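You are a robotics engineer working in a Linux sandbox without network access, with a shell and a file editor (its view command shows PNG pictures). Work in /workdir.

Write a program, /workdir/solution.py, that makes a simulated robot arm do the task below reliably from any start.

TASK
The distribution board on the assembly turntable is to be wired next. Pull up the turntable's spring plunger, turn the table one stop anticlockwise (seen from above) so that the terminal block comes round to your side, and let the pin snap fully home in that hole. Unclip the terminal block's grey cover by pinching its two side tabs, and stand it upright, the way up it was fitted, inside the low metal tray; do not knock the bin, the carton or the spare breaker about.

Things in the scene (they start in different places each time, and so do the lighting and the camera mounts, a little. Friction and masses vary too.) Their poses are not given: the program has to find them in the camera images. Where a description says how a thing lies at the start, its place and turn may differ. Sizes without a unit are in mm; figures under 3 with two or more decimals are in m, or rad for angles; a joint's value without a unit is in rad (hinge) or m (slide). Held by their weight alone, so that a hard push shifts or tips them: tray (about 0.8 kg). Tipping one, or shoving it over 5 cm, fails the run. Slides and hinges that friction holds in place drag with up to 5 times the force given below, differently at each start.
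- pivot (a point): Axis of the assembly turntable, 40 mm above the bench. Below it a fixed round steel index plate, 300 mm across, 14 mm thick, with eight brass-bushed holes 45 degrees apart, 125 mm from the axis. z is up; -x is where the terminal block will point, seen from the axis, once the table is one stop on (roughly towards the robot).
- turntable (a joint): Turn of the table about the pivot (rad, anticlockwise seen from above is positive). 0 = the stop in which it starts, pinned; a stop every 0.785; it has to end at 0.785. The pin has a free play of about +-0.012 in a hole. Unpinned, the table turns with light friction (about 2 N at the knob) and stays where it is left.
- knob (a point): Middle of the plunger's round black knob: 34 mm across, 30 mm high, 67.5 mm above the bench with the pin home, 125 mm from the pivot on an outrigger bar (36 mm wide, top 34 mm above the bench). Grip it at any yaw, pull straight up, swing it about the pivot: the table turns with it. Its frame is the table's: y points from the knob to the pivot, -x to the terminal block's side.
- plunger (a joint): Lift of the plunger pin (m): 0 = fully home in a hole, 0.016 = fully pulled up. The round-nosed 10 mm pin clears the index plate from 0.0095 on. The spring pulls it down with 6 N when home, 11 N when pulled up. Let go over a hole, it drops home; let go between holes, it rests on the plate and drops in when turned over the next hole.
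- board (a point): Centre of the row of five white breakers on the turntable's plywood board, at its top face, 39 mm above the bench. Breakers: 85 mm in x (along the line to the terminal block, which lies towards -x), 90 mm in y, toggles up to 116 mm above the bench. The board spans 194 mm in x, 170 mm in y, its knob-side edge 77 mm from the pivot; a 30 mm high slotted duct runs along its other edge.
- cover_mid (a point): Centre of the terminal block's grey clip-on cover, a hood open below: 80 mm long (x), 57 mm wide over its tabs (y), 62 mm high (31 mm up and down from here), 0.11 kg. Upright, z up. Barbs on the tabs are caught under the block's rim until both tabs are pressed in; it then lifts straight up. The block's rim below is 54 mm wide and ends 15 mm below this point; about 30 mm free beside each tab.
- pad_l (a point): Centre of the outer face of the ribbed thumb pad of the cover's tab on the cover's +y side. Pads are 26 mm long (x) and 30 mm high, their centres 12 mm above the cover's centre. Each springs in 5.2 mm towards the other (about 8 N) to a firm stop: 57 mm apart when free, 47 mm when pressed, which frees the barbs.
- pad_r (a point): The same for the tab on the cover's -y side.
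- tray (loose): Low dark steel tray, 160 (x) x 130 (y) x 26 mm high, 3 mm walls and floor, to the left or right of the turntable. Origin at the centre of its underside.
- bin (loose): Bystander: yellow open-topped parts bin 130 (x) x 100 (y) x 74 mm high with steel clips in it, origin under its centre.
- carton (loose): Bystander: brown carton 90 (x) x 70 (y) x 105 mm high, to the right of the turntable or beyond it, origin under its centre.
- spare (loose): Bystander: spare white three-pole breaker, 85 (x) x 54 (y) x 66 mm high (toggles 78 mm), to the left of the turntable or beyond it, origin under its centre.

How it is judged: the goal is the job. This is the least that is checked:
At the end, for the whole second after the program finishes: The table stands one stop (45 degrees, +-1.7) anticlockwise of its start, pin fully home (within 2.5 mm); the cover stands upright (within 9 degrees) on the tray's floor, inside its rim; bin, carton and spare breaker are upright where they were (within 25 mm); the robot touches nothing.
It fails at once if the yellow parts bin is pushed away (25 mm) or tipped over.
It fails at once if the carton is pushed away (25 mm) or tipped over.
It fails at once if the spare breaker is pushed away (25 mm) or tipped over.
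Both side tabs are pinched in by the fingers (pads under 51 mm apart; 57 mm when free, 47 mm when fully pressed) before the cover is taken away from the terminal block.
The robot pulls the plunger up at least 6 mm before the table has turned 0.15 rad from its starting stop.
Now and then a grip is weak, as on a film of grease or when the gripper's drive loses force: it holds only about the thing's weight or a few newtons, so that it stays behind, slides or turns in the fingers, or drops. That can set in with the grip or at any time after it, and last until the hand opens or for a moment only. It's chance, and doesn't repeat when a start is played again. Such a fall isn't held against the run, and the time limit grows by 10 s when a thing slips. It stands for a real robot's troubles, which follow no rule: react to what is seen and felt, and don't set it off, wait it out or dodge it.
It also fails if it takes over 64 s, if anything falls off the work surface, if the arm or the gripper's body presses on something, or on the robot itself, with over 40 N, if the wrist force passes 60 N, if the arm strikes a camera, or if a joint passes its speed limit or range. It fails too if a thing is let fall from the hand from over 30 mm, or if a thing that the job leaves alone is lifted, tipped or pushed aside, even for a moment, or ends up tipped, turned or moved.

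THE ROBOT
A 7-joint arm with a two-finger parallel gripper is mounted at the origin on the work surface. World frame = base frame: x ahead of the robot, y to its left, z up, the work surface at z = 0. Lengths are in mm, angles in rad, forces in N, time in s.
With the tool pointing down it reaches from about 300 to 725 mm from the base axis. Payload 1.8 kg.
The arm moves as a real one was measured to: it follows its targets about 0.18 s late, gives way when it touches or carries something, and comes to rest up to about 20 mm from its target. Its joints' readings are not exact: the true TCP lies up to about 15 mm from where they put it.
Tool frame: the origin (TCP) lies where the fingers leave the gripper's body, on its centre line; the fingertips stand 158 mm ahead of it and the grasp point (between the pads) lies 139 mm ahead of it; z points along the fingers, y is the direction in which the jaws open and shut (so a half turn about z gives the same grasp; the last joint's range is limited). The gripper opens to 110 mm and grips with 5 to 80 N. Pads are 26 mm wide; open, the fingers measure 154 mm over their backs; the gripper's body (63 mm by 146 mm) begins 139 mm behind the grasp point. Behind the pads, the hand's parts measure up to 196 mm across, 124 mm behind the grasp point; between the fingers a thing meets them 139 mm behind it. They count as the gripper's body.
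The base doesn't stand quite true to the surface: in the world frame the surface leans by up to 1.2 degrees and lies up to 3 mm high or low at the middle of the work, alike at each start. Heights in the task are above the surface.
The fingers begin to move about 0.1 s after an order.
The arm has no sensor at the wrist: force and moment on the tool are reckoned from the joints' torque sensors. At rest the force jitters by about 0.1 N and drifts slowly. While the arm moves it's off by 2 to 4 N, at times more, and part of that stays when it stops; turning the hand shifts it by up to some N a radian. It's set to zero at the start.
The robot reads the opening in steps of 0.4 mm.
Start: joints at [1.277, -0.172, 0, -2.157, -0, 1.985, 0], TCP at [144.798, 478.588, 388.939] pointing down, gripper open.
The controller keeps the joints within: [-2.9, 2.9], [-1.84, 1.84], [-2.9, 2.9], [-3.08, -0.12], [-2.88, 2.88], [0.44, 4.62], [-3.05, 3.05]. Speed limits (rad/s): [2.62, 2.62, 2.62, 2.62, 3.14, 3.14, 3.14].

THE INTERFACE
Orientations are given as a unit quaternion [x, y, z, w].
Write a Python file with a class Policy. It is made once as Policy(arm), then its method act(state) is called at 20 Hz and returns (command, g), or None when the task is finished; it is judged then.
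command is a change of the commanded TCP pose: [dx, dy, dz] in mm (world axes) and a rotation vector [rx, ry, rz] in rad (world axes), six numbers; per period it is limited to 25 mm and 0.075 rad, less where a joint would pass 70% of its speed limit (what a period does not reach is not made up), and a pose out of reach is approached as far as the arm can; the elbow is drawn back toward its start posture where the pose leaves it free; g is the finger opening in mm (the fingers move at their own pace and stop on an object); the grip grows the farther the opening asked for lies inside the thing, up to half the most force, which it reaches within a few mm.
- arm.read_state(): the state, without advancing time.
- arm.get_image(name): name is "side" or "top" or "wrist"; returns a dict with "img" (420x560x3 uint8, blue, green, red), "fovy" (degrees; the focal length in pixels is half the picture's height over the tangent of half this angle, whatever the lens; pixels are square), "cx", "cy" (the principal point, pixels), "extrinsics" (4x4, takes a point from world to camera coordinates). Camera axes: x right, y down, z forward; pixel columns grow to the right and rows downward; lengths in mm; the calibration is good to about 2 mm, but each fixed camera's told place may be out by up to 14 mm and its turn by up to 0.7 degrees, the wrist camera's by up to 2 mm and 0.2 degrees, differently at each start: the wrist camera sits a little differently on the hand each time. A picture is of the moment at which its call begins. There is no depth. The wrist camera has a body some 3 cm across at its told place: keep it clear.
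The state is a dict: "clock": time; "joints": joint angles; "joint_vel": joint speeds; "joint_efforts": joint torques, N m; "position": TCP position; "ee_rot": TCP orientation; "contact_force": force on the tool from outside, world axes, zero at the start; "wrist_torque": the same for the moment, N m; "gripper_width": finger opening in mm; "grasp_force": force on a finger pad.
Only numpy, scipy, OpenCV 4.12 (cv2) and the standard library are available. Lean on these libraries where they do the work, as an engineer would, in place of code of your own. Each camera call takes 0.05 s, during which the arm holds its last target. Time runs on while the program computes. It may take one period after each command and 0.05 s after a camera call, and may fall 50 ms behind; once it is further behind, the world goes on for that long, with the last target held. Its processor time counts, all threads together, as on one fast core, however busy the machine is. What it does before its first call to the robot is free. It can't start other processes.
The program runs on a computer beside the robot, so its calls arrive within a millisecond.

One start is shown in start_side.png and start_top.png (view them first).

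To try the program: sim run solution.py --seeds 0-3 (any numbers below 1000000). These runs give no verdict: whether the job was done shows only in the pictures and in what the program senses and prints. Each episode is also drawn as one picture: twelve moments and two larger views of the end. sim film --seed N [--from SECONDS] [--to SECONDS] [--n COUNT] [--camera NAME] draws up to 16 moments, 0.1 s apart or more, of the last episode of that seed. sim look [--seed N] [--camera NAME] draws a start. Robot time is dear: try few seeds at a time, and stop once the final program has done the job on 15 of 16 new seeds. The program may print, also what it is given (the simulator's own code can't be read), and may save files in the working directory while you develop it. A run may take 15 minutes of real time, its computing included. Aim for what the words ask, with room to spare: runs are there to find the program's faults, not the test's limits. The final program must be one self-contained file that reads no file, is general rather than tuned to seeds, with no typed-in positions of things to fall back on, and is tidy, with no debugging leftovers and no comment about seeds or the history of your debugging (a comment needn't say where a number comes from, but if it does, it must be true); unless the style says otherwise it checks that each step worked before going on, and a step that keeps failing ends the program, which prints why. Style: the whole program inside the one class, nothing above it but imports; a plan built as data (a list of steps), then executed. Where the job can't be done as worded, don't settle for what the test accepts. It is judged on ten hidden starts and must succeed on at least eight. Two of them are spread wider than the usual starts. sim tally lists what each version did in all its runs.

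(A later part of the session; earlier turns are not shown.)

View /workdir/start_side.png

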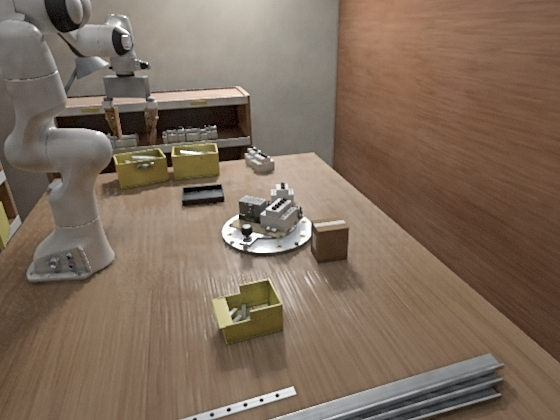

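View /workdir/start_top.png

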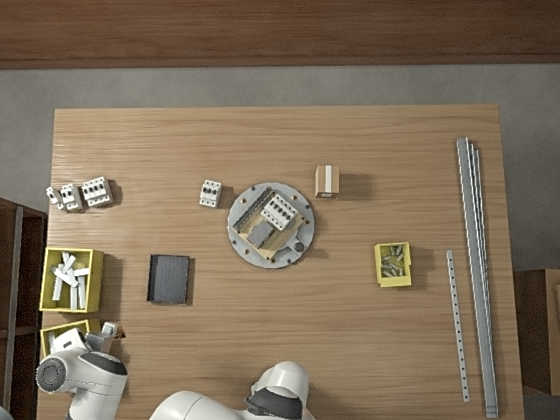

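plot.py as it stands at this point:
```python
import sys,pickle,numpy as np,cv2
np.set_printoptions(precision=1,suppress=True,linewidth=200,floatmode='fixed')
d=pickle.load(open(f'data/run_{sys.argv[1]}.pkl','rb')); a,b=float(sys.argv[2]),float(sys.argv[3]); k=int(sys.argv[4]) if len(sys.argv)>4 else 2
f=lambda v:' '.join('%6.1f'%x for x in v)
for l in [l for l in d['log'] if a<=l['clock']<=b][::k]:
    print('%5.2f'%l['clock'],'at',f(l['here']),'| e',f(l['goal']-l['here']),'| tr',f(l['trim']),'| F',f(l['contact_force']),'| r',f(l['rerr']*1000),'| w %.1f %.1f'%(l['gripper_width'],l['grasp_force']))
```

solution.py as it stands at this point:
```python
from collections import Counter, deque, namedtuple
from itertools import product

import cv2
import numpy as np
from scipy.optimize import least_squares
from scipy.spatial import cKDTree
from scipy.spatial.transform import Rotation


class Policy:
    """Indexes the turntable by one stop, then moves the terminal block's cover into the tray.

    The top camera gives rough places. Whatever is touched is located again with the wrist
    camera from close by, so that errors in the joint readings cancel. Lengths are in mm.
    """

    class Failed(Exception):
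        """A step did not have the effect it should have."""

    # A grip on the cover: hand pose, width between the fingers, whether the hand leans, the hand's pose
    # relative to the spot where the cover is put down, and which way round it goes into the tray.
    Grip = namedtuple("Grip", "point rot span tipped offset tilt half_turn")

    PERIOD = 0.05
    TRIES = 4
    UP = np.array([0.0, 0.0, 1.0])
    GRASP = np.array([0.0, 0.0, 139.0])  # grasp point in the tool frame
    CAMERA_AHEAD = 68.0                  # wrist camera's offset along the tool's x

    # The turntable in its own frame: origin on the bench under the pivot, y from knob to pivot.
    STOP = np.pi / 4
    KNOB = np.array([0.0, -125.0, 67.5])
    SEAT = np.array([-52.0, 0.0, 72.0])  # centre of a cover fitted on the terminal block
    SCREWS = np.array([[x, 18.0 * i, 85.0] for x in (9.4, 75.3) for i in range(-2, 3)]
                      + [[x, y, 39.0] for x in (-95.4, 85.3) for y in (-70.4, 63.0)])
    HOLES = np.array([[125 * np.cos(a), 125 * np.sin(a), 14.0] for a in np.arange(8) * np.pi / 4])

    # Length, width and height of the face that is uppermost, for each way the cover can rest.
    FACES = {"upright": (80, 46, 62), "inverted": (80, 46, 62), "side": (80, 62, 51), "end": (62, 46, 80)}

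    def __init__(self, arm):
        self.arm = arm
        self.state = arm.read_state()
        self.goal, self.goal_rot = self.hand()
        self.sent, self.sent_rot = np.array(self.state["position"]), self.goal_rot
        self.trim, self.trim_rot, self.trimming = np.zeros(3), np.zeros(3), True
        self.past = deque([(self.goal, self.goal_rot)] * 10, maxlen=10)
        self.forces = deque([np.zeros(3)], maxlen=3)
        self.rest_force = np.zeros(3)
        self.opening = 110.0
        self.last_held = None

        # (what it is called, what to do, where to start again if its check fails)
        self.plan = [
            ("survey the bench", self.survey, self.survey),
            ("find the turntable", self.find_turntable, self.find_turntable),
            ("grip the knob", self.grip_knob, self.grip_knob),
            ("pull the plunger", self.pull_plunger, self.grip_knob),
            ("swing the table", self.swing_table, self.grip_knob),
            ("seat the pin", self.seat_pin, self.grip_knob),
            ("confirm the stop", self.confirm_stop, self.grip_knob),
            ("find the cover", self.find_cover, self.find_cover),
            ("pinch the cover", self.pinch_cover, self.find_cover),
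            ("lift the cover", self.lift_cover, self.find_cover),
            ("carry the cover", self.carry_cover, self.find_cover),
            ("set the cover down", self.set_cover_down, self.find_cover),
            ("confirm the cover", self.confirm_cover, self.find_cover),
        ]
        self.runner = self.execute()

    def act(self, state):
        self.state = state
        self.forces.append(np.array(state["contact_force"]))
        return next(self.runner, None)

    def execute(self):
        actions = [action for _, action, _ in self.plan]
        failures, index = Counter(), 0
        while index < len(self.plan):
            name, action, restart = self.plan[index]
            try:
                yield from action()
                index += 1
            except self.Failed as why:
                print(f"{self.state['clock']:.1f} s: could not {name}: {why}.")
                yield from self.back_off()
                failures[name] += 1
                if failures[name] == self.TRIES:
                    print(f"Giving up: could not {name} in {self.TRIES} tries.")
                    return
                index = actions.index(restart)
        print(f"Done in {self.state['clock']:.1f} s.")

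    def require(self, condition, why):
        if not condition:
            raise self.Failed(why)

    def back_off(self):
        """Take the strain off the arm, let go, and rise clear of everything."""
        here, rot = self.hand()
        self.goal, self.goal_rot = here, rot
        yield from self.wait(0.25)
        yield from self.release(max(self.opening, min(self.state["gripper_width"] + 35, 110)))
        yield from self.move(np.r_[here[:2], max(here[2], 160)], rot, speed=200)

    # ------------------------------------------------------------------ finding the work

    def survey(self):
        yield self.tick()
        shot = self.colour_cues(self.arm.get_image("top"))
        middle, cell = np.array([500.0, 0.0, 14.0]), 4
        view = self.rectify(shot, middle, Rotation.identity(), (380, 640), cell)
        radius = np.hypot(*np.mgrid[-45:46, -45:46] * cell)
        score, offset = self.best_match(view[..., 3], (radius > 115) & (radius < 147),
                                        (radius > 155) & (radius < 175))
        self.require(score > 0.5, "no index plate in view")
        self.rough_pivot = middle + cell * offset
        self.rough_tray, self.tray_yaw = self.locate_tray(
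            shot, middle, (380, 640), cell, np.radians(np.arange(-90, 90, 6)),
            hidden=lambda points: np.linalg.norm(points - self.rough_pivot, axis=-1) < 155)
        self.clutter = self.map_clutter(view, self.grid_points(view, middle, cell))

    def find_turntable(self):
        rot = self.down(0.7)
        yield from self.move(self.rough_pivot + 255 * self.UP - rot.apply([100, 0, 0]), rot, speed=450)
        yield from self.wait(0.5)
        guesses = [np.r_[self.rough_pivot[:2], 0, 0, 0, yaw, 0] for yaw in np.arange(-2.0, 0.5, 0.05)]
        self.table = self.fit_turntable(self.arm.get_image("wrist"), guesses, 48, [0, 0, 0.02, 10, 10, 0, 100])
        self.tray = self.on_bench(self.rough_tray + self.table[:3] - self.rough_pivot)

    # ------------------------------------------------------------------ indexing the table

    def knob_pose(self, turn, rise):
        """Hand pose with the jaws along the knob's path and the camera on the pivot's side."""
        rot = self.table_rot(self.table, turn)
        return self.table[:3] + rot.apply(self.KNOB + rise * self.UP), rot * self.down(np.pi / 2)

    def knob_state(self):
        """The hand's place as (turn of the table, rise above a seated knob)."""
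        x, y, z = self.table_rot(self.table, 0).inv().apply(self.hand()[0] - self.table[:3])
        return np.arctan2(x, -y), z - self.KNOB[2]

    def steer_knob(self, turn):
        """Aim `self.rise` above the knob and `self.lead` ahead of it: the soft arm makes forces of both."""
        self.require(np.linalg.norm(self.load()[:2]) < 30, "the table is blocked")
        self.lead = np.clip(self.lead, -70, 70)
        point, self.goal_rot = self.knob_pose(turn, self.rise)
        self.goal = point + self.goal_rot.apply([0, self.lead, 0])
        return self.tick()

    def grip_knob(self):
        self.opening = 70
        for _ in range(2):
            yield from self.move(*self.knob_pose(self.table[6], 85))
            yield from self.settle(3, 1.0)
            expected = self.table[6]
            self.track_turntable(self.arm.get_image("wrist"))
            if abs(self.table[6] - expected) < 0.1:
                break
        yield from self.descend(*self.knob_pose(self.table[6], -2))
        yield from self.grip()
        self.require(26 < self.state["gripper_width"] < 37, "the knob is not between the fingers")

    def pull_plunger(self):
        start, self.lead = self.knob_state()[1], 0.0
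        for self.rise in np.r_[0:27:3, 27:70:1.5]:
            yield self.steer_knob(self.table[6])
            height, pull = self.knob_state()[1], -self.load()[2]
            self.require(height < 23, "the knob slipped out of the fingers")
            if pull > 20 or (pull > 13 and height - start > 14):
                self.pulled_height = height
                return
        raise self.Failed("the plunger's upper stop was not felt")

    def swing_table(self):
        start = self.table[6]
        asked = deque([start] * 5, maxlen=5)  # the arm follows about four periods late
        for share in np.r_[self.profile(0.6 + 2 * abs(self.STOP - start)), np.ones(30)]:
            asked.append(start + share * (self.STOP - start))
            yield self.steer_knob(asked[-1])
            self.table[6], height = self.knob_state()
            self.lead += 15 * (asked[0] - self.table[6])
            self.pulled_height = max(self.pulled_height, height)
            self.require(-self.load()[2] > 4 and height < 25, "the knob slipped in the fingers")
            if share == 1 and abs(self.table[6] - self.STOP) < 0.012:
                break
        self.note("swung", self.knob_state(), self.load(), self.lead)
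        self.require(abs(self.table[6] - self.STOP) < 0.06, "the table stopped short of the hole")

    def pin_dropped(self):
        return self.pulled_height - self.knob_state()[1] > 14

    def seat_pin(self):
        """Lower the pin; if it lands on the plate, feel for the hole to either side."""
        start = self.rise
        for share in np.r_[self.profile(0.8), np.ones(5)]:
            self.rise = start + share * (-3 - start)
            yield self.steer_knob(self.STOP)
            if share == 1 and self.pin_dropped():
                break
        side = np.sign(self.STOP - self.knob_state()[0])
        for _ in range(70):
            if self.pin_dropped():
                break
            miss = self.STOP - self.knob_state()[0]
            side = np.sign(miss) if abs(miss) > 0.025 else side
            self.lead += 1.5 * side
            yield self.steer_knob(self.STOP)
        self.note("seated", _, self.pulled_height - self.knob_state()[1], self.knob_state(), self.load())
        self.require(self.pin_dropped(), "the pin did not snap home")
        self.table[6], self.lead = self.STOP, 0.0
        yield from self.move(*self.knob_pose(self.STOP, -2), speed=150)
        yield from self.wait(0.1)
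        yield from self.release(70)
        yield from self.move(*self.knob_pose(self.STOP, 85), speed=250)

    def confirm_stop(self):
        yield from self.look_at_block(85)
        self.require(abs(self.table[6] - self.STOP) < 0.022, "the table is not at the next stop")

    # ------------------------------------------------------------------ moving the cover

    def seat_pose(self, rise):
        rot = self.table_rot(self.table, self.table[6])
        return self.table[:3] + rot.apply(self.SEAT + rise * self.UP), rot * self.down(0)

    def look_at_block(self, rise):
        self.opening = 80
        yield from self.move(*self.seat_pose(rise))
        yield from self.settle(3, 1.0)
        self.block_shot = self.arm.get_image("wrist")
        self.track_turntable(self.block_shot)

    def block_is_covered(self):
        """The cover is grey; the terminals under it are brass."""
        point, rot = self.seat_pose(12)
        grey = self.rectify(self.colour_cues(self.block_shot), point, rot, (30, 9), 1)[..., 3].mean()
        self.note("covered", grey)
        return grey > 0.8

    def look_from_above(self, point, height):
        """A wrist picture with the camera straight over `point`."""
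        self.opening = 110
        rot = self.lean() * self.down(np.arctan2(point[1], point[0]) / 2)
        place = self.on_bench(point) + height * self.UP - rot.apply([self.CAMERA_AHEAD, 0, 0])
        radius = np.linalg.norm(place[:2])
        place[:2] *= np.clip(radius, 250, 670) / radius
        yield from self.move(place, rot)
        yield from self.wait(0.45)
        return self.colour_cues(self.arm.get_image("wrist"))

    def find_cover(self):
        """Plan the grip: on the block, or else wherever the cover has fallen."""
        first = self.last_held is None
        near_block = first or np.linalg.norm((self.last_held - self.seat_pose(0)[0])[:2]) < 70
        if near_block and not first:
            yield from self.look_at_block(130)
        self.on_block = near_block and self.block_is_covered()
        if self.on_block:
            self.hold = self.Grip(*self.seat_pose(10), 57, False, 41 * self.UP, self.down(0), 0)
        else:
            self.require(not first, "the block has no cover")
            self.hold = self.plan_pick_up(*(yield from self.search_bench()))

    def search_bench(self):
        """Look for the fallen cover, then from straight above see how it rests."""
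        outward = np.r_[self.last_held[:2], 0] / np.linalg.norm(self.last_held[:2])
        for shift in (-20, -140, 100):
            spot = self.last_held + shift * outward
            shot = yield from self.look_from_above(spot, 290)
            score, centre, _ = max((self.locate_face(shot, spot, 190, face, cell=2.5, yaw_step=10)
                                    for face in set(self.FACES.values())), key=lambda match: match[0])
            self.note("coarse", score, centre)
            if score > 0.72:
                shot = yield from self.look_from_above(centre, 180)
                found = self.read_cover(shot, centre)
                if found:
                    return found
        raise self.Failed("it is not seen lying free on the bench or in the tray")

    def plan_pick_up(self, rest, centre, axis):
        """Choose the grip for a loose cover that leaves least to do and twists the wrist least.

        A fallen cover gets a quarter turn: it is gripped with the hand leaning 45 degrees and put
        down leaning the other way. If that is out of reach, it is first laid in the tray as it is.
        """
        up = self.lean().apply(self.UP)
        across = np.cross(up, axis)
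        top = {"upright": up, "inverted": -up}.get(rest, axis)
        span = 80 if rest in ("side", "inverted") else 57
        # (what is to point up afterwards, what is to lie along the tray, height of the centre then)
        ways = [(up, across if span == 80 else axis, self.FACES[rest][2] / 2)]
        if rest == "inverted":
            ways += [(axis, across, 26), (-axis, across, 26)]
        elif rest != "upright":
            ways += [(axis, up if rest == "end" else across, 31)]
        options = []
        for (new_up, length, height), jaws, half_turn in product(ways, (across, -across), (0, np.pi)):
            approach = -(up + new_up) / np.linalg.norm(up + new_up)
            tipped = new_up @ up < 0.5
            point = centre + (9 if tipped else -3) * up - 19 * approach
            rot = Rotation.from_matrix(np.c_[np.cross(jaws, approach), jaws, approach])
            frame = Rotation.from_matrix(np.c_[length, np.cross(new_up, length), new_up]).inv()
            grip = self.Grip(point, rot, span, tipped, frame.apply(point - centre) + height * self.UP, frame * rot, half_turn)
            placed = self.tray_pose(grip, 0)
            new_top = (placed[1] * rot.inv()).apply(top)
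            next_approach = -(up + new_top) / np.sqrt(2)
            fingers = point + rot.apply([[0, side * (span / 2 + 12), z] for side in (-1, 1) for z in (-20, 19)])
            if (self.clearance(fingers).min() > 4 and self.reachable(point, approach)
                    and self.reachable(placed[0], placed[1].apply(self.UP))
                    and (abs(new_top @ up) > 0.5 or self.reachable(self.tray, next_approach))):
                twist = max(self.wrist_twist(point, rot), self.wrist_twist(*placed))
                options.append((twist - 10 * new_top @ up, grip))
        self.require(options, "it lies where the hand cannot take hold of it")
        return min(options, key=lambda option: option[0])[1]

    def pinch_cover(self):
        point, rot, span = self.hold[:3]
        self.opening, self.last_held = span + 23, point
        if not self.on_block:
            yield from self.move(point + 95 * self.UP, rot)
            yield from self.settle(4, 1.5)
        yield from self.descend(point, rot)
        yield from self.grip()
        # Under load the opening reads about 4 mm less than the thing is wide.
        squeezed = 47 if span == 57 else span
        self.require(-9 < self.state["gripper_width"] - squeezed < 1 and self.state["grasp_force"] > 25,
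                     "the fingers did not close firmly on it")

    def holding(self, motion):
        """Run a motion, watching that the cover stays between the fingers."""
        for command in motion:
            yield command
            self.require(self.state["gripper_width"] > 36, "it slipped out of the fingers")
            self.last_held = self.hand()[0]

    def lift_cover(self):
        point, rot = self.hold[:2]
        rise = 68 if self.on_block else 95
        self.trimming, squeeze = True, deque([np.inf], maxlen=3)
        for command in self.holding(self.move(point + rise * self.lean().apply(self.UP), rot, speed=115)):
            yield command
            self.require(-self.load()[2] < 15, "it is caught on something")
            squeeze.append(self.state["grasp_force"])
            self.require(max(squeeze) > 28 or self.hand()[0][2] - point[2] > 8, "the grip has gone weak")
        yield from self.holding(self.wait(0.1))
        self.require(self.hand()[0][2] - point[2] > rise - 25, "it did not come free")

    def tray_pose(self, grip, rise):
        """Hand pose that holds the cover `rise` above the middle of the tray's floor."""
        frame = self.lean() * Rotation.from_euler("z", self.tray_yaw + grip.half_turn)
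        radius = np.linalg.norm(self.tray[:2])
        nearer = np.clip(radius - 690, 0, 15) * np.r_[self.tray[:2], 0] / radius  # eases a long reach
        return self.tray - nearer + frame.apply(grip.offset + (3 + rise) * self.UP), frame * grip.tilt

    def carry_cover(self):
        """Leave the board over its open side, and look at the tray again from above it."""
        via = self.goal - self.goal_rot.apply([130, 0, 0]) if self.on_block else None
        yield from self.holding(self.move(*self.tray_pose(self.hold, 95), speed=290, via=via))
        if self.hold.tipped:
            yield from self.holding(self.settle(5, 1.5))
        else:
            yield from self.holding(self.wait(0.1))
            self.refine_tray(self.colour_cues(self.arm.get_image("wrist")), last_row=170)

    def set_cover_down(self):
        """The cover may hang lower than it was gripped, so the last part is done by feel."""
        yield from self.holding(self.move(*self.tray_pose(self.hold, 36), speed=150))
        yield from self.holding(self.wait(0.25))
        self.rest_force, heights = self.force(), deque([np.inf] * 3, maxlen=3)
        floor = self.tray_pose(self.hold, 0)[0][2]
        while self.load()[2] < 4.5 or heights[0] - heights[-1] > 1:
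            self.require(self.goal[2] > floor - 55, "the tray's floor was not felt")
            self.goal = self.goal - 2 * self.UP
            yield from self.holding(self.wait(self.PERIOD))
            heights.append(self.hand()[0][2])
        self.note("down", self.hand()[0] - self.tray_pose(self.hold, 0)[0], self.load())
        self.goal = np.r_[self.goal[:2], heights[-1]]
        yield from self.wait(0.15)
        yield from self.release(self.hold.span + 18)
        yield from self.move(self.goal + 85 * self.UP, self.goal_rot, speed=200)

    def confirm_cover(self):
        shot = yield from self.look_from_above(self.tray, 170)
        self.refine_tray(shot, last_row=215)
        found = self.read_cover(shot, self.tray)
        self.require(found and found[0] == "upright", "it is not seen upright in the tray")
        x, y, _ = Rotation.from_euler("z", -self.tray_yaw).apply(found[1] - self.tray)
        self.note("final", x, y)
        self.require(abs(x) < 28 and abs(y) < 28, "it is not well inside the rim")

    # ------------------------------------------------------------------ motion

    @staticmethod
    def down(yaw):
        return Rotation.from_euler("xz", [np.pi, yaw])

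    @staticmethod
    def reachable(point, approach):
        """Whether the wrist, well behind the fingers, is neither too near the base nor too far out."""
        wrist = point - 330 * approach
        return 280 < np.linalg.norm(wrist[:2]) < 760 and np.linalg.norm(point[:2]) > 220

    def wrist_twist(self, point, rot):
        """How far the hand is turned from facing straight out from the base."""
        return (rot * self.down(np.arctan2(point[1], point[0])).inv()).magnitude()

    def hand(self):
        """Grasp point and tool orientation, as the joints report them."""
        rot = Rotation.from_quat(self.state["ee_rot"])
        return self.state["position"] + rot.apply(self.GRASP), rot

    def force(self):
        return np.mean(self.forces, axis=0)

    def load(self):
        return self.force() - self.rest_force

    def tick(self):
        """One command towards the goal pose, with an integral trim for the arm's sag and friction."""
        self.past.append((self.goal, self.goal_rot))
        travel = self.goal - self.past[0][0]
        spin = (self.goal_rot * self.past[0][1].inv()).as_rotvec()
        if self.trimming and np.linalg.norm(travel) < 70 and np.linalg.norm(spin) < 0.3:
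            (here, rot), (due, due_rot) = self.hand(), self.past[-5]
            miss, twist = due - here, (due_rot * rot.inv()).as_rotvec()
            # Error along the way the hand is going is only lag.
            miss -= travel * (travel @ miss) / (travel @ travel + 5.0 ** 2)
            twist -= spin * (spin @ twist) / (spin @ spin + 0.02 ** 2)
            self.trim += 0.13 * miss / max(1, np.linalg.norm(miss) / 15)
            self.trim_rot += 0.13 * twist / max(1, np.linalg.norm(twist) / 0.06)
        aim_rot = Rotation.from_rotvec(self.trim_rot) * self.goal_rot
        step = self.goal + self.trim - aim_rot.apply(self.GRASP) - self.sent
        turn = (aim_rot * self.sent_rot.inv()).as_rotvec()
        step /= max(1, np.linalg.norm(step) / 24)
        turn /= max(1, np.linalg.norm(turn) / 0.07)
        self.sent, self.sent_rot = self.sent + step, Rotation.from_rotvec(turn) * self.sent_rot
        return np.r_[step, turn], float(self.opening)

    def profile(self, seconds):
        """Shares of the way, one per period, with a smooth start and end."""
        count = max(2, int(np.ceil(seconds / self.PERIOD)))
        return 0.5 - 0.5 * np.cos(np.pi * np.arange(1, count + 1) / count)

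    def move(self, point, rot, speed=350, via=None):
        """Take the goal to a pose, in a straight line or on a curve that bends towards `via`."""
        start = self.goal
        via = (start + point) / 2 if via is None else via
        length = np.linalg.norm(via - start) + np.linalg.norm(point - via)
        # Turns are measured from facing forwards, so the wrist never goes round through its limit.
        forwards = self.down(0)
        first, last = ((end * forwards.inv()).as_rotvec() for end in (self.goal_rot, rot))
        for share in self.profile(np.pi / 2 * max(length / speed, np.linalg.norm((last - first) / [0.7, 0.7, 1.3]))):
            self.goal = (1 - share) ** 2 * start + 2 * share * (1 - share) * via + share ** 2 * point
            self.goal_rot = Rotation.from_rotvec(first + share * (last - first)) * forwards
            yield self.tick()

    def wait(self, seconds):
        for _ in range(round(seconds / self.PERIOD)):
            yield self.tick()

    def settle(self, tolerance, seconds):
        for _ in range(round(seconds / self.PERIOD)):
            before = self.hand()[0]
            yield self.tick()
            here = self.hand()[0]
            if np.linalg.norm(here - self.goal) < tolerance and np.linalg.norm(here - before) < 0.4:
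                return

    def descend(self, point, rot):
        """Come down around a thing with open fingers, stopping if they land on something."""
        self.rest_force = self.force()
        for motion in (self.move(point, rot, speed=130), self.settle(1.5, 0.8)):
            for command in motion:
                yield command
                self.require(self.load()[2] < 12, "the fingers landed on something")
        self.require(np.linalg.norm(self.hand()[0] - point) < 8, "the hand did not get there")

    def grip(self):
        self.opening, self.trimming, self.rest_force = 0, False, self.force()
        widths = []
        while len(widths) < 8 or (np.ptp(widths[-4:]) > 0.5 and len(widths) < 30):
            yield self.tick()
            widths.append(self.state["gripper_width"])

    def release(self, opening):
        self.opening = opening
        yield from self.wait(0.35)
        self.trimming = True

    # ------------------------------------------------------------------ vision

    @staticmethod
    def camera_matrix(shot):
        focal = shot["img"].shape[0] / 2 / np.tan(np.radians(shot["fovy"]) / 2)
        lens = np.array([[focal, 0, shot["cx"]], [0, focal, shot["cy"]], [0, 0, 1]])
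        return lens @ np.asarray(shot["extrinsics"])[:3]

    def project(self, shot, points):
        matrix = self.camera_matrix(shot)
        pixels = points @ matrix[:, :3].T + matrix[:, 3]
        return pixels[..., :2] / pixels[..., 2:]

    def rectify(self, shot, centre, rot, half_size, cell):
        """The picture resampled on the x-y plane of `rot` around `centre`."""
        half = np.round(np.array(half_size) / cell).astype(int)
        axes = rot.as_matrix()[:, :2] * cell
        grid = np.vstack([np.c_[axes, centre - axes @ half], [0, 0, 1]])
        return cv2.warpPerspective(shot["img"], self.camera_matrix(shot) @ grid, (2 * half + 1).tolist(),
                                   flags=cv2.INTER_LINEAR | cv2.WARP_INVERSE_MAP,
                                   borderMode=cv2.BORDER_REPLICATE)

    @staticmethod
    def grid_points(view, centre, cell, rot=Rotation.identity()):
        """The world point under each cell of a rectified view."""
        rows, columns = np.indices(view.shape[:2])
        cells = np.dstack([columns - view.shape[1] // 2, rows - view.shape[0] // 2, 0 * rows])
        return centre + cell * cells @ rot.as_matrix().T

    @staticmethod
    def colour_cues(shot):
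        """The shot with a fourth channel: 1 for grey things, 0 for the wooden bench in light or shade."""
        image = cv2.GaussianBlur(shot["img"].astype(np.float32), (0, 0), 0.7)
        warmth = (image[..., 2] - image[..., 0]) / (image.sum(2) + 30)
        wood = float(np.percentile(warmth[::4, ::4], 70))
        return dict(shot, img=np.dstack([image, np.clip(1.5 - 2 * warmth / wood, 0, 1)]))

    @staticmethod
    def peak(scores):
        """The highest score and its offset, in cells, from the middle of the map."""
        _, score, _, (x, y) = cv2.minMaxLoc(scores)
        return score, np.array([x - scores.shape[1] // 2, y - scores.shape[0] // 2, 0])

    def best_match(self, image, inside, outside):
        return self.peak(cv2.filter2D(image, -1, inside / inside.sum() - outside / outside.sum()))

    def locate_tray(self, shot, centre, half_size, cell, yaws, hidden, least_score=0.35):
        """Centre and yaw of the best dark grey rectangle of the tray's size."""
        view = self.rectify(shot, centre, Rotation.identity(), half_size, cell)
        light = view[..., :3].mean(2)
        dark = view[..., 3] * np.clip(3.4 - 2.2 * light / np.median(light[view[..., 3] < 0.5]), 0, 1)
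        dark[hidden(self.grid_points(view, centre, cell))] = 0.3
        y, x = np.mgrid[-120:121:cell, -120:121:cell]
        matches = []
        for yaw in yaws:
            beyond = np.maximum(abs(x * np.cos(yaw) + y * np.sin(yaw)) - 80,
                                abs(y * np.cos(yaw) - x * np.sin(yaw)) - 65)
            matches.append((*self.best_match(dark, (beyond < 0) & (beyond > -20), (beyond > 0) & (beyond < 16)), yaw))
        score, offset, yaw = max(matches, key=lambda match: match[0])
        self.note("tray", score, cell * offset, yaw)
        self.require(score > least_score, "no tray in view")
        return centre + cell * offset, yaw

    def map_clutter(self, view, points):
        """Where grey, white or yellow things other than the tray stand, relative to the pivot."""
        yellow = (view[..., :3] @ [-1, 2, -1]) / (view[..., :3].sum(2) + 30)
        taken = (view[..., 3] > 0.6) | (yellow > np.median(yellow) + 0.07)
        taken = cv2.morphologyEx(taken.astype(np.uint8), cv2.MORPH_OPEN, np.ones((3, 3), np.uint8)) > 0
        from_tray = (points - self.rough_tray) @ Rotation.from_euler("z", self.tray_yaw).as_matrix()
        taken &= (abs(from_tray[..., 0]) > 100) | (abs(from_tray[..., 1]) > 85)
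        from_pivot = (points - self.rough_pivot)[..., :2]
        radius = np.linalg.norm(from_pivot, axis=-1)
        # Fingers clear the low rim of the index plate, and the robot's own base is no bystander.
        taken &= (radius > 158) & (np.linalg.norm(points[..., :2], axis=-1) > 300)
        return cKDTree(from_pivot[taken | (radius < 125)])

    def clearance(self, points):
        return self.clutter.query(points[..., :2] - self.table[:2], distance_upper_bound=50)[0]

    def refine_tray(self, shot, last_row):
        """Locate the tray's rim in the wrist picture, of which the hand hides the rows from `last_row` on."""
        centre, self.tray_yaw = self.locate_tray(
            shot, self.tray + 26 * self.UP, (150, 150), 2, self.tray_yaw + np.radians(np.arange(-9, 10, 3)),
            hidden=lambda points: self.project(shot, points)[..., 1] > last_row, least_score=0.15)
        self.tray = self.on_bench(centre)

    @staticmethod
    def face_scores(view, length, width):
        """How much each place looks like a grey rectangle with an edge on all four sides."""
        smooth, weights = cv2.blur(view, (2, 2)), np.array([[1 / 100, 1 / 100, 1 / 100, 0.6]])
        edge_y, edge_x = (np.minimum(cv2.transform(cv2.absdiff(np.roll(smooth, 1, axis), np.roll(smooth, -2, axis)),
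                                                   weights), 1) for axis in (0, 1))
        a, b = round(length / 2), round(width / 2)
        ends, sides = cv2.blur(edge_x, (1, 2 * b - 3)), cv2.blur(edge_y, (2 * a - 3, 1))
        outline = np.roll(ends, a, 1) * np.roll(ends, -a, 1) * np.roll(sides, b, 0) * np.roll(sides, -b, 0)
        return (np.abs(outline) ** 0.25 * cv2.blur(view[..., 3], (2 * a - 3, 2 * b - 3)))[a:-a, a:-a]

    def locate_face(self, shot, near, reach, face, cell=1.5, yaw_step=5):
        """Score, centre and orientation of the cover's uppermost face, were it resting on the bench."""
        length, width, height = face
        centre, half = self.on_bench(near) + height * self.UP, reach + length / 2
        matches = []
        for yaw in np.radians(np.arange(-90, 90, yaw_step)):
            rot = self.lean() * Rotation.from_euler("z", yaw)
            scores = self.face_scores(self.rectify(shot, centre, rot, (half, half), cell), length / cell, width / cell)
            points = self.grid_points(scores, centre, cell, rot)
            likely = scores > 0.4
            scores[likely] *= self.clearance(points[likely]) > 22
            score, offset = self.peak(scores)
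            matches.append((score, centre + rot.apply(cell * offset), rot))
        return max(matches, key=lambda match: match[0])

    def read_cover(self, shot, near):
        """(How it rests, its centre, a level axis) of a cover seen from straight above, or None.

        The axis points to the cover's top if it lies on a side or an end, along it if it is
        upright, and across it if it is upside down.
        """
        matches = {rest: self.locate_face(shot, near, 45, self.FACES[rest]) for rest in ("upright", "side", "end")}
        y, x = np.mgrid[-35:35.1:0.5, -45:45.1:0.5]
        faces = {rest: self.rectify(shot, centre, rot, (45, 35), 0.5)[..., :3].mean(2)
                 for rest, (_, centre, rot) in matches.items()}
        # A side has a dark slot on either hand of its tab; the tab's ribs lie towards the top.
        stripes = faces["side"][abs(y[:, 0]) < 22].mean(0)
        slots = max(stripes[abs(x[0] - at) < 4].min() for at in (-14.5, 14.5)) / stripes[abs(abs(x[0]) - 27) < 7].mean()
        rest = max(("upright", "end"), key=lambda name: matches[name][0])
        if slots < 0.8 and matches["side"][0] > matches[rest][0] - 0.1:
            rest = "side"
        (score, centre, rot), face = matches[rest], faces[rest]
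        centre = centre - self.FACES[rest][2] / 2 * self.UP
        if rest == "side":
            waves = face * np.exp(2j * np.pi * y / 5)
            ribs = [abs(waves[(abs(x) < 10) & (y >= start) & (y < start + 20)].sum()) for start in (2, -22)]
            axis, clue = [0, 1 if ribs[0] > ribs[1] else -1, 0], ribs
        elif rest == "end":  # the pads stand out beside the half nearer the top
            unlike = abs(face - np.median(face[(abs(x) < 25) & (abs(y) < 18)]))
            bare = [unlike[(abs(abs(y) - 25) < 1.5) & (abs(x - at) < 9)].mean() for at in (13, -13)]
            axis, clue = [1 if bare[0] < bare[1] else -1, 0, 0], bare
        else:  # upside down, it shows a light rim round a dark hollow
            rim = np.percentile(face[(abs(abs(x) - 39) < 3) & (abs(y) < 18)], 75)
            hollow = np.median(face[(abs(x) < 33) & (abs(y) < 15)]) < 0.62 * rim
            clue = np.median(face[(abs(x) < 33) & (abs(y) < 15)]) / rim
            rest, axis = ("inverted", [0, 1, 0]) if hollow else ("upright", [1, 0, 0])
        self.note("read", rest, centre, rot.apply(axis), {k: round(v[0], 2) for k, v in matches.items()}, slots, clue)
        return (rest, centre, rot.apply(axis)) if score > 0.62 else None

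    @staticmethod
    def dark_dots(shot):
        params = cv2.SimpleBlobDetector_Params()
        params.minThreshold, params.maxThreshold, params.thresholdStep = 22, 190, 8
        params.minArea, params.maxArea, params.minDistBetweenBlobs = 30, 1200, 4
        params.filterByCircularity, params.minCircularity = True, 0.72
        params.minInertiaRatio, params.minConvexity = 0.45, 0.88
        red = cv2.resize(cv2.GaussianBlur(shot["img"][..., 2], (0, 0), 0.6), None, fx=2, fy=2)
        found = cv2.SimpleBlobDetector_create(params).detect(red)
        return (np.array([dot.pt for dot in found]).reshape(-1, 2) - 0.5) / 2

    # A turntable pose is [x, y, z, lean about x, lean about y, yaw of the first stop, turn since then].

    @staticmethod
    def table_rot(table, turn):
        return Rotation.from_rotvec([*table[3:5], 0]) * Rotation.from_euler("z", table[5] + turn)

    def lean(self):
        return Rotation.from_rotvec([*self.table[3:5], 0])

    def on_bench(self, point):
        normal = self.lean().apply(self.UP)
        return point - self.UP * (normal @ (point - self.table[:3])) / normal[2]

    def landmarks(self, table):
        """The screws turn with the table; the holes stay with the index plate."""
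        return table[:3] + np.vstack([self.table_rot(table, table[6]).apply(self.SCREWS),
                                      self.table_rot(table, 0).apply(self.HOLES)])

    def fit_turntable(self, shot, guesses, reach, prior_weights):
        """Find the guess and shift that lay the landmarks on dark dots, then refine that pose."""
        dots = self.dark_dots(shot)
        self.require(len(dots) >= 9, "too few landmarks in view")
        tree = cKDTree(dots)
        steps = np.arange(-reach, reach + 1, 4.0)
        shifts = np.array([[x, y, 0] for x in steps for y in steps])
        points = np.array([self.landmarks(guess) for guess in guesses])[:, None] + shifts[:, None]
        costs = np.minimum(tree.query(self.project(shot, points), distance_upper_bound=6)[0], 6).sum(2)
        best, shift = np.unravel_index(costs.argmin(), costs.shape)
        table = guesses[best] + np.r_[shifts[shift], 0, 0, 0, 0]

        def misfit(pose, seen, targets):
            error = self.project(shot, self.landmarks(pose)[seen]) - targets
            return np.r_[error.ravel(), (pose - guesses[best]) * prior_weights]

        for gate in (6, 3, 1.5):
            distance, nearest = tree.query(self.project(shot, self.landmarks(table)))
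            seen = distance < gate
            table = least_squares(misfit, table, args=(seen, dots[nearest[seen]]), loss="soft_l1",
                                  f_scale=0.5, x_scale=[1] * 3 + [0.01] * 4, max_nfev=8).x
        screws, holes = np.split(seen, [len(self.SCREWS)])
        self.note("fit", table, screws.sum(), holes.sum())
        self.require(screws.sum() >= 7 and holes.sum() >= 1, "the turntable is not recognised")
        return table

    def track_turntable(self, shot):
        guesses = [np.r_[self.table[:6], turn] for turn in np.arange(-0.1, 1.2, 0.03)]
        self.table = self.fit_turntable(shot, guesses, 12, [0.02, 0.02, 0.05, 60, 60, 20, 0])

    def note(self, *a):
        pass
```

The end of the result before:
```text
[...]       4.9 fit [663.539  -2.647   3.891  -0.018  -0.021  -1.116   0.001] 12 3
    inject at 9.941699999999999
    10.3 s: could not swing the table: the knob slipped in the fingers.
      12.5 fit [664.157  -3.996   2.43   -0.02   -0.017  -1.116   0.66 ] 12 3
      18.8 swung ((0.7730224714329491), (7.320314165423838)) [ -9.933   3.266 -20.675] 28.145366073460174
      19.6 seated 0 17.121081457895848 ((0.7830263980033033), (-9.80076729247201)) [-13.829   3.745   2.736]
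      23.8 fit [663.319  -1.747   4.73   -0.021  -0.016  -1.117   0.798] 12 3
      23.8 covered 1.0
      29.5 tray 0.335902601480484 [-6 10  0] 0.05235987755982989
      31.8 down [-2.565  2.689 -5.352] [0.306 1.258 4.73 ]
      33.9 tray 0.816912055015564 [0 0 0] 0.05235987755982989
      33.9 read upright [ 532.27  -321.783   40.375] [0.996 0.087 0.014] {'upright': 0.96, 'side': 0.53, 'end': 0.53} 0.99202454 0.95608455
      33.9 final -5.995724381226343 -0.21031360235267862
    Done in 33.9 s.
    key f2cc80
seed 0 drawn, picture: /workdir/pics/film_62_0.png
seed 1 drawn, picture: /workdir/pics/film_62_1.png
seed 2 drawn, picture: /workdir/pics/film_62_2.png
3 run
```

```bash
cd /workdir; python3 plot.py 533c61 28.2 29.6 2 | cut -c1-30,110-; python3 - <<'E'
s=open('solution.py').read()
def rep(a,b):
    global s
    assert s.count(a)==1,(s.count(a),a); s=s.replace(a,b)
a=s.index("        options = []\n"); b=s.index("        self.require(options,")
s=s[:a]+'''        options = []
        yaws = np.radians([0, 180, 45, -45, 135, -135])
        for (new_up, length, height), jaws, yaw in product(ways, (across, -across), yaws):
            approach = -(up + new_up) / np.linalg.norm(up + new_up)
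            tipped = new_up @ up < 0.5
            point = centre + (9 if tipped else -3) * up - 19 * approach
            rot = Rotation.from_matrix(np.c_[np.cross(jaws, approach), jaws, approach])
            frame = Rotation.from_matrix(np.c_[length, np.cross(new_up, length), new_up]).inv()
            grip = self.Grip(point, rot, span, tipped, frame.apply(point - centre) + height * self.UP, frame * rot, yaw)
            placed = self.tray_pose(grip, 0)
            new_top = (placed[1] * rot.inv()).apply(top)
            strains = [self.reach_strain(point, approach), self.reach_strain(placed[0], placed[1].apply(self.UP))]
            if abs(new_top @ up) < 0.5:
                strains.append(self.reach_strain(self.tray + 30 * new_top, -(up + new_top) / np.sqrt(2)))
            fingers = point + rot.apply([[0, side * (span / 2 + 12), z] for side in (-1, 1) for z in (-20, 19)])
            twist = max(self.wrist_twist(point, rot), self.wrist_twist(*placed))
            if max(strains) < 1 and twist < 2.3 and self.clearance(fingers).min() > 4:
                options.append((twist + sum(strains) + abs(np.sin(yaw)) - 10 * new_top @ up, grip))
'''+s[b:]
rep("offset tilt half_turn","offset tilt yaw"); rep("grip.half_turn","grip.yaw")
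rep("and which way round it goes into the tray","and the cover's yaw in the tray")
a=s.index("    def reachable"); b=s.index("    def wrist_twist")
s=s[:a]+'''    def reach_strain(point, approach):
        """0 with the wrist in the middle of the arm's reach, 1 with it fully stretched or folded."""
        wrist = point - 330 * approach
        return ((np.linalg.norm(wrist[:2]) - 520) / 240) ** 2 + (np.linalg.norm(point[:2]) < 220)

'''+s[b:]
rep("[0.7, 0.7, 1.3]","[0.85, 0.85, 1.3]")
# tray refinement never fails while the cover is in the hand
rep("yaws, hidden, least_score=0.35):","yaws, hidden):")
rep('"""Centre and yaw of the best','"""Score, centre and yaw of the best')
rep('''        self.require(score > least_score, "no tray in view")
        return centre''','''        return score, centre''')
rep("        self.rough_tray, self.tray_yaw = self.locate_tray(","        score, self.rough_tray, self.tray_yaw = self.locate_tray(")
rep("        self.clutter = self",'        self.require(score > 0.3, "no tray in view")\n        self.clutter = self')
a=s.index("    def refine_tray"); b=s.index("    @staticmethod\n    def face_scores")
s=s[:a]+'''    def refine_tray(self, shot, last_row):
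        """Update the tray's pose from the wrist picture's rows above `last_row`; tell whether it was seen."""
        score, centre, yaw = self.locate_tray(
            shot, self.tray + 26 * self.UP, (150, 150), 2, self.tray_yaw + np.radians(np.arange(-9, 10, 3)),
            hidden=lambda points: self.project(shot, points)[..., 1] > last_row)
        seen = score > 0.12 and np.linalg.norm((centre - self.tray)[:2]) < 45
        if seen:
            self.tray, self.tray_yaw = self.on_bench(centre), yaw
        return seen

'''+s[b:]
rep('''        self.refine_tray(shot, last_row=215)
        found = self.read_cover(shot, self.tray)
        self.require(found and found[0] == "upright", "it is not seen upright in the tray")
        x, y, _ = Rotation.from_euler("z", -self.tray_yaw).apply(found[1] - self.tray)
''','''        self.require(self.refine_tray(shot, last_row=215), "the tray is not seen")
        self.sighting = self.read_cover(shot, self.tray)
        self.require(self.sighting and self.sighting[0] == "upright", "it is not seen upright in the tray")
        x, y, _ = Rotation.from_euler("z", -self.tray_yaw).apply(self.sighting[1] - self.tray)
''')
rep('''            self.hold = self.plan_pick_up(*(yield from self.search_bench()))
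''','''            sighting, self.sighting = self.sighting or (yield from self.search_bench()), None
            self.hold = self.plan_pick_up(*sighting)
''')
rep("        self.last_held = None\n","        self.last_held = self.sighting = None\n")
rep('''        yield from self.descend(*self.knob_pose(self.table[6], -2))
''','''        between_holes = min(abs(self.table[6]), abs(self.table[6] - self.STOP)) > 0.04
        self.rise = 7 if between_holes else -2  # a pin resting on the plate holds the knob higher
        yield from self.descend(*self.knob_pose(self.table[6], self.rise))
''')
rep("for self.rise in np.r_[0:27:3, 27:70:1.5]:","for self.rise in self.rise + np.r_[3:27:3, 27:70:1.5]:")
open('solution.py','w').write(s)
E
. fn.sh; mkinj "SKIP=False;COVER=True;DELAY={'646f8a':(2.1,58,.5),'c0b97e':(2.7,58,.5),'7e672c':(2.55,58,.5)}"
sim run inj.py --seeds 5,7,9 | tee out.txt | sed 's/np.float64//g' | grep -v -e ' fit ' -e swung -e seated -e printed
cat solution.py dbg_tail.py > dbg.py; sim run dbg.py --seeds 16-19 | tee out2.txt | sed 's/np.float64//g' | grep -v  -e printed
```

```text
28.21 at  359.5  159.8   50.4     6.6   -5.3   -0.5 | w 102.8 0.0
28.31 at  359.9  160.2   49.7     6.2   -2.5   -0.6 | w 102.8 0.0
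28.41 at  360.6  160.7   49.5     4.9    0.1   -1.3 | w 102.8 0.0
28.51 at  361.4  161.2   49.3     3.3    2.3   -2.1 | w 102.8 0.0
28.61 at  362.4  161.6   49.0     1.4    4.5   -2.7 | w 102.8 0.0
28.71 at  363.1  161.9   48.6    -0.2    6.3   -3.2 | w 102.8 0.0
28.81 at  363.6  162.0   47.7    -0.8    7.1   -3.8 | w 102.8 0.0
28.91 at  363.8  161.9   46.4    -0.4    6.9   -4.6 | w 102.8 0.0
29.01 at  363.8  161.5   45.0     0.9    6.3   -5.5 | w 93.7 0.0
29.11 at  363.8  161.2   44.2     2.4    6.3   -6.1 | w 78.2 40.0
29.21 at  363.9  161.3   44.4     3.5    7.4   -7.1 | w 78.2 40.0
29.31 at  364.1  161.3   44.6     0.5    0.5   -0.4 | w 79.0 17.8
29.41 at  364.5  161.3   44.7     0.8    1.9   -1.0 | w 79.0 17.1
29.51 at  365.1  161.4   44.8     0.5    3.6   -1.6 | w 79.0 17.1
seed 5: stopped at 64.00 s: out of time (64.0 s, 0.52 s of it while the program computed)
  peaks (forces smoothed over 0.04 s; joint_speed as a share of its limit): {'wrist_N': 20.89, 'joint_speed': 0.6}
      0.1 tray 0.7835373878479004 [-152 -396    0] 0.10471975511965978
      15.0 covered 1.0
    inject at 19.075000000000003
    19.8 s: could not carry the cover: it slipped out of the fingers.
      21.7 coarse 0.9807499051094055 [236.834 -64.786  61.661]
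      22.9 read inverted [234.836 -62.092  30.59 ] [-0.174  0.985 -0.019] {'upright': 0.94, 'side': 0.53, 'end': 0.85} 0.8507843 0.3840359
      36.0 down [ 0.185 -0.962  7.901] [0.978 0.701 4.61 ]
      40.4 tray 0.8100938200950623 [-8  0  0] 0.10471975511965978
      40.4 read side [ 349.778 -417.685   32.524] [-0.643 -0.766  0.005] {'upright': 0.74, 'side': 0.97, 'end': 0.67} 0.60808194 [(4656.5269551915835), (7317.3067063332455)]
    40.4 s: could not confirm the cover: it is not seen upright in the tray.
    47.0 s: could not lift the cover: the grip has gone weak.
      51.7 coarse 0.9982553124427795 [ 350.009 -423.452   58.125]
      52.8 read side [ 354.05  -420.969   32.633] [-0.643 -0.766  0.005] {'upright': 0.74, 'side': 0.97, 'end': 0.67} 0.62376785 [(5554.83932093131), (7062.298754083481)]
seed 7: ran (60.46 s, 0.46 s of it while the program computed)
  peaks (forces smoothed over 0.04 s; joint_speed as a share of its limit): {'wrist_N': 20.56, 'joint_speed': 0.71}
      0.1 tray 0.7947515249252319 [-48 352   0] 0.0
      15.0 covered 1.0
    inject at 19.741699999999998
      20.4 tray 0.3854714632034302 [ 4 14  0] 0.0
    20.5 s: could not set the cover down: it slipped out of the fingers.
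      22.4 coarse 0.9416915774345398 [450.194 370.931  57.589]
      23.6 read inverted [444.683 367.748  26.556] [ 0.259  0.966 -0.014] {'upright': 0.93, 'side': 0.8, 'end': 0.82} 1.1318965 0.3393854
      36.8 down [-4.199 -0.275 -3.582] [ 0.818 -0.178  5.007]
      40.4 tray 0.8882798552513123 [0 0 0] 0.0
      40.4 read side [469.778 357.091  21.676] [-0.707  0.707 -0.025] {'upright': 0.68, 'side': 0.99, 'end': 0.7} 0.26851156 [(10890.812899412766), (4838.746077294388)]
    40.4 s: could not confirm the cover: it is not seen upright in the tray.
      55.2 down [ 1.995  3.562 -2.305] [-0.046 -1.577  4.93 ]
      59.0 tray 0.8903127908706665 [0 0 0] 0.0
      59.0 read upright [471.352 349.411  27.347] [1.    0.    0.017] {'upright': 0.97, 'side': 0.67, 'end': 0.57} 1.0133299 0.96533614
      59.0 final 8.998032369774592 -4.497794297181372
    Done in 59.0 s.
    key c0b97e
seed 9: ran (59.97 s, 0.42 s of it while the program computed)
  peaks (forces smoothed over 0.04 s; joint_speed as a share of its limit): {'wrist_N': 19.81, 'joint_speed': 0.72}
      0.1 tray 0.7965698838233948 [ -40 -352    0] 0.10471975511965978
      15.1 covered 1.0
    inject at 19.6583
    20.4 s: could not carry the cover: it slipped out of the fingers.
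      22.3 coarse 0.9254304766654968 [ 420.923 -396.451   73.129]
      23.5 read inverted [ 422.287 -394.826   42.106] [-0.087  0.996 -0.026] {'upright': 0.91, 'side': 0.83, 'end': 0.84} 1.0806122 0.49641898
      36.1 down [ -1.165   3.383 -18.656] [-1.48  -0.525  5.827]
      40.6 tray 0.6990470886230469 [-6 -2  0] 0.15707963267948966
      40.6 read side [ 464.381 -373.921   36.641] [ 0.643  0.766 -0.011] {'upright': 0.67, 'side': 0.96, 'end': 0.61} 0.49555507 [(10753.27226649838), (3587.775449981075)]
    40.6 s: could not confirm the cover: it is not seen upright in the tray.
      54.9 down [  2.744  -0.869 -12.503] [-0.466  0.377  5.32 ]
      58.5 tray 0.633267879486084 [2 0 0] 0.15707963267948966
      58.5 read upright [ 447.57  -383.896   42.168] [0.985 0.174 0.009] {'upright': 0.96, 'side': 0.63, 'end': 0.58} 0.9790207 0.9442112
      58.5 final -4.343188773354574 -9.074405141084773
    Done in 58.5 s.
    key 7e672c
seed 5 drawn, picture: /workdir/pics/film_65_5.png
seed 7 drawn, picture: /workdir/pics/film_65_7.png
seed 9 drawn, picture: /workdir/pics/film_65_9.png
3 run
seed 16: ran (32.57 s, 0.32 s of it while the program computed)
  peaks (forces smoothed over 0.04 s; joint_speed as a share of its limit): {'wrist_N': 19.76, 'joint_speed': 0.47}
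      0.1 tray 0.8075640797615051 [ -32 -364    0] 0.20943951023931956
      3.1 fit [632.91   -8.057   3.166  -0.015  -0.016  -0.901   0.001] 13 5
      4.8 fit [632.136  -4.142   4.159  -0.015  -0.018  -0.898   0.002] 12 3
      10.3 swung ((0.7763045496648898), (14.914945294107625)) [ -4.9    -1.856 -16.531] 25.359563089066782
      11.1 seated 0 17.556473719525854 ((0.7948013822653712), (-2.1902306743592703)) [-5.396 -1.16   1.369]
      14.9 fit [632.686  -3.168   5.551  -0.021  -0.013  -0.898   0.792] 11 3
      14.9 covered 1.0
    17.5 s: could not lift the cover: the grip has gone weak.
      19.9 fit [632.673  -4.706   6.242  -0.023  -0.01   -0.9     0.791] 11 4
      19.9 covered 1.0
      26.5 tray 0.30200129747390747 [-4  8  0] 0.20943951023931956
      28.8 down [-0.897  3.081 -6.386] [0.633 1.692 7.039]
      31.1 tray 0.6951289772987366 [0 2 0] 0.20943951023931956
      31.1 read upright [ 474.012 -358.833   43.708] [0.966 0.259 0.004] {'upright': 0.95, 'side': 0.75, 'end': 0.67} 0.98682266 0.9602213
      31.1 final -2.995858805840032 -0.15714910362375303
    Done in 31.1 s.
    key a1e6ee
seed 17: ran (26.88 s, 0.28 s of it while the program computed)
  peaks (forces smoothed over 0.04 s; joint_speed as a share of its limit): {'wrist_N': 20.25, 'joint_speed': 0.48}
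      0.1 tray 0.7636882066726685 [-136  472    0] -0.20943951023931956
      2.8 fit [576.265  19.444   4.023  -0.014  -0.022  -0.884   0.   ] 13 5
      4.5 fit [574.637  22.688   3.533  -0.014  -0.022  -0.881   0.002] 12 3
      10.2 swung ((0.7749306753255736), (15.013368309478892)) [ -9.508  -2.583 -13.593] 24.424514115201035
      11.0 seated 0 17.608558880710106 ((0.7861915854934101), (-1.9475002051503623)) [-11.57   -4.153   4.166]
      14.9 fit [575.259  22.01    4.456  -0.018  -0.019  -0.882   0.799] 12 3
      14.9 covered 1.0
      20.9 tray 0.3551176190376282 [ 2 12  0] -0.20943951023931956
      23.0 down [1.013 0.778 6.513] [-1.653 -2.557 10.303]
      25.5 tray 0.802351176738739 [0 0 0] -0.20943951023931956
      25.5 read upright [394.653 456.893  24.109] [ 0.966 -0.259  0.023] {'upright': 0.86, 'side': 0.6, 'end': 0.54} 0.9991299 0.948121
      25.5 final 0.07871595616297486 1.4978143403649533
    Done in 25.5 s.
    key 45be1e
seed 18: ran (26.44 s, 0.29 s of it while the program computed)
  peaks (forces smoothed over 0.04 s; joint_speed as a share of its limit): {'wrist_N': 21.37, 'joint_speed': 0.48}
      0.1 tray 0.7872625589370728 [-24 384   0] -0.20943951023931956
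      2.9 fit [607.504  31.013   3.341  -0.014  -0.02   -1.128   0.001] 13 5
      4.6 fit [606.234  34.978   4.166  -0.014  -0.02   -1.124   0.001] 12 3
      10.1 swung ((0.7738836836444422), (14.871793967198244)) [ -4.758   0.366 -15.081] 19.374110896342557
      10.9 seated 0 17.797369589832783 ((0.792646007977208), (-2.1797403342079633)) [-6.859  1.226  8.155]
      15.0 fit [606.19   36.096   5.596  -0.013  -0.014  -1.128   0.799] 11 4
      15.0 covered 1.0
      20.5 tray 0.36291566491127014 [ 4 16  0] -0.20943951023931956
      22.7 down [ 0.96 -0.52  3.95] [-2.696 -2.159  8.983]
      25.0 tray 0.8491214513778687 [ 0 -2  0] -0.20943951023931956
      25.0 read upright [484.981 372.753  30.323] [ 0.985 -0.174  0.017] {'upright': 0.94, 'side': 0.8, 'end': 0.56} 0.99733764 0.9448267
      25.0 final 1.4988757405517503 0.05247506687623734
    Done in 25.0 s.
    key 6e1248
seed 19: ran (25.84 s, 0.29 s of it while the program computed)
  peaks (forces smoothed over 0.04 s; joint_speed as a share of its limit): {'wrist_N': 21.83, 'joint_speed': 0.48}
      0.1 tray 0.7628050446510315 [-96 408   0] 0.0
      2.6 fit [553.377  92.154   1.673  -0.009  -0.025  -1.146   0.   ] 13 4
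      4.4 fit [551.82   95.604   2.266  -0.009  -0.027  -1.143   0.002] 12 3
      10.1 swung ((0.7741629117209348), (14.57266890815977)) [ -2.794   5.288 -13.661] 22.5465402573651
      10.9 seated 0 17.864937320474283 ((0.7912752910866598), (-2.3237311616533702)) [-8.599  6.611  7.414]
      14.8 fit [552.727  95.557   3.161  -0.013  -0.023  -1.145   0.795] 11 3
      14.8 covered 1.0
      20.1 tray 0.3738093376159668 [ 2 14  0] 0.0
      22.3 down [-0.346  0.36   1.757] [ 0.454 -1.644  4.713]
      24.4 tray 0.7926549911499023 [ 0 -2  0] 0.0
      24.4 read upright [405.878 395.154  26.972] [1.    0.    0.023] {'upright': 0.97, 'side': 0.74, 'end': 0.52} 1.0096713 0.96968037
      24.4 final -1.4991703982839795 2.999535270004685
    Done in 24.4 s.
    key ee6f15
seed 16 drawn, picture: /workdir/pics/film_69_16.png
seed 17 drawn, picture: /workdir/pics/film_69_17.png
seed 18 drawn, picture: /workdir/pics/film_69_18.png
seed 19 drawn, picture: /workdir/pics/film_69_19.png
4 run
```

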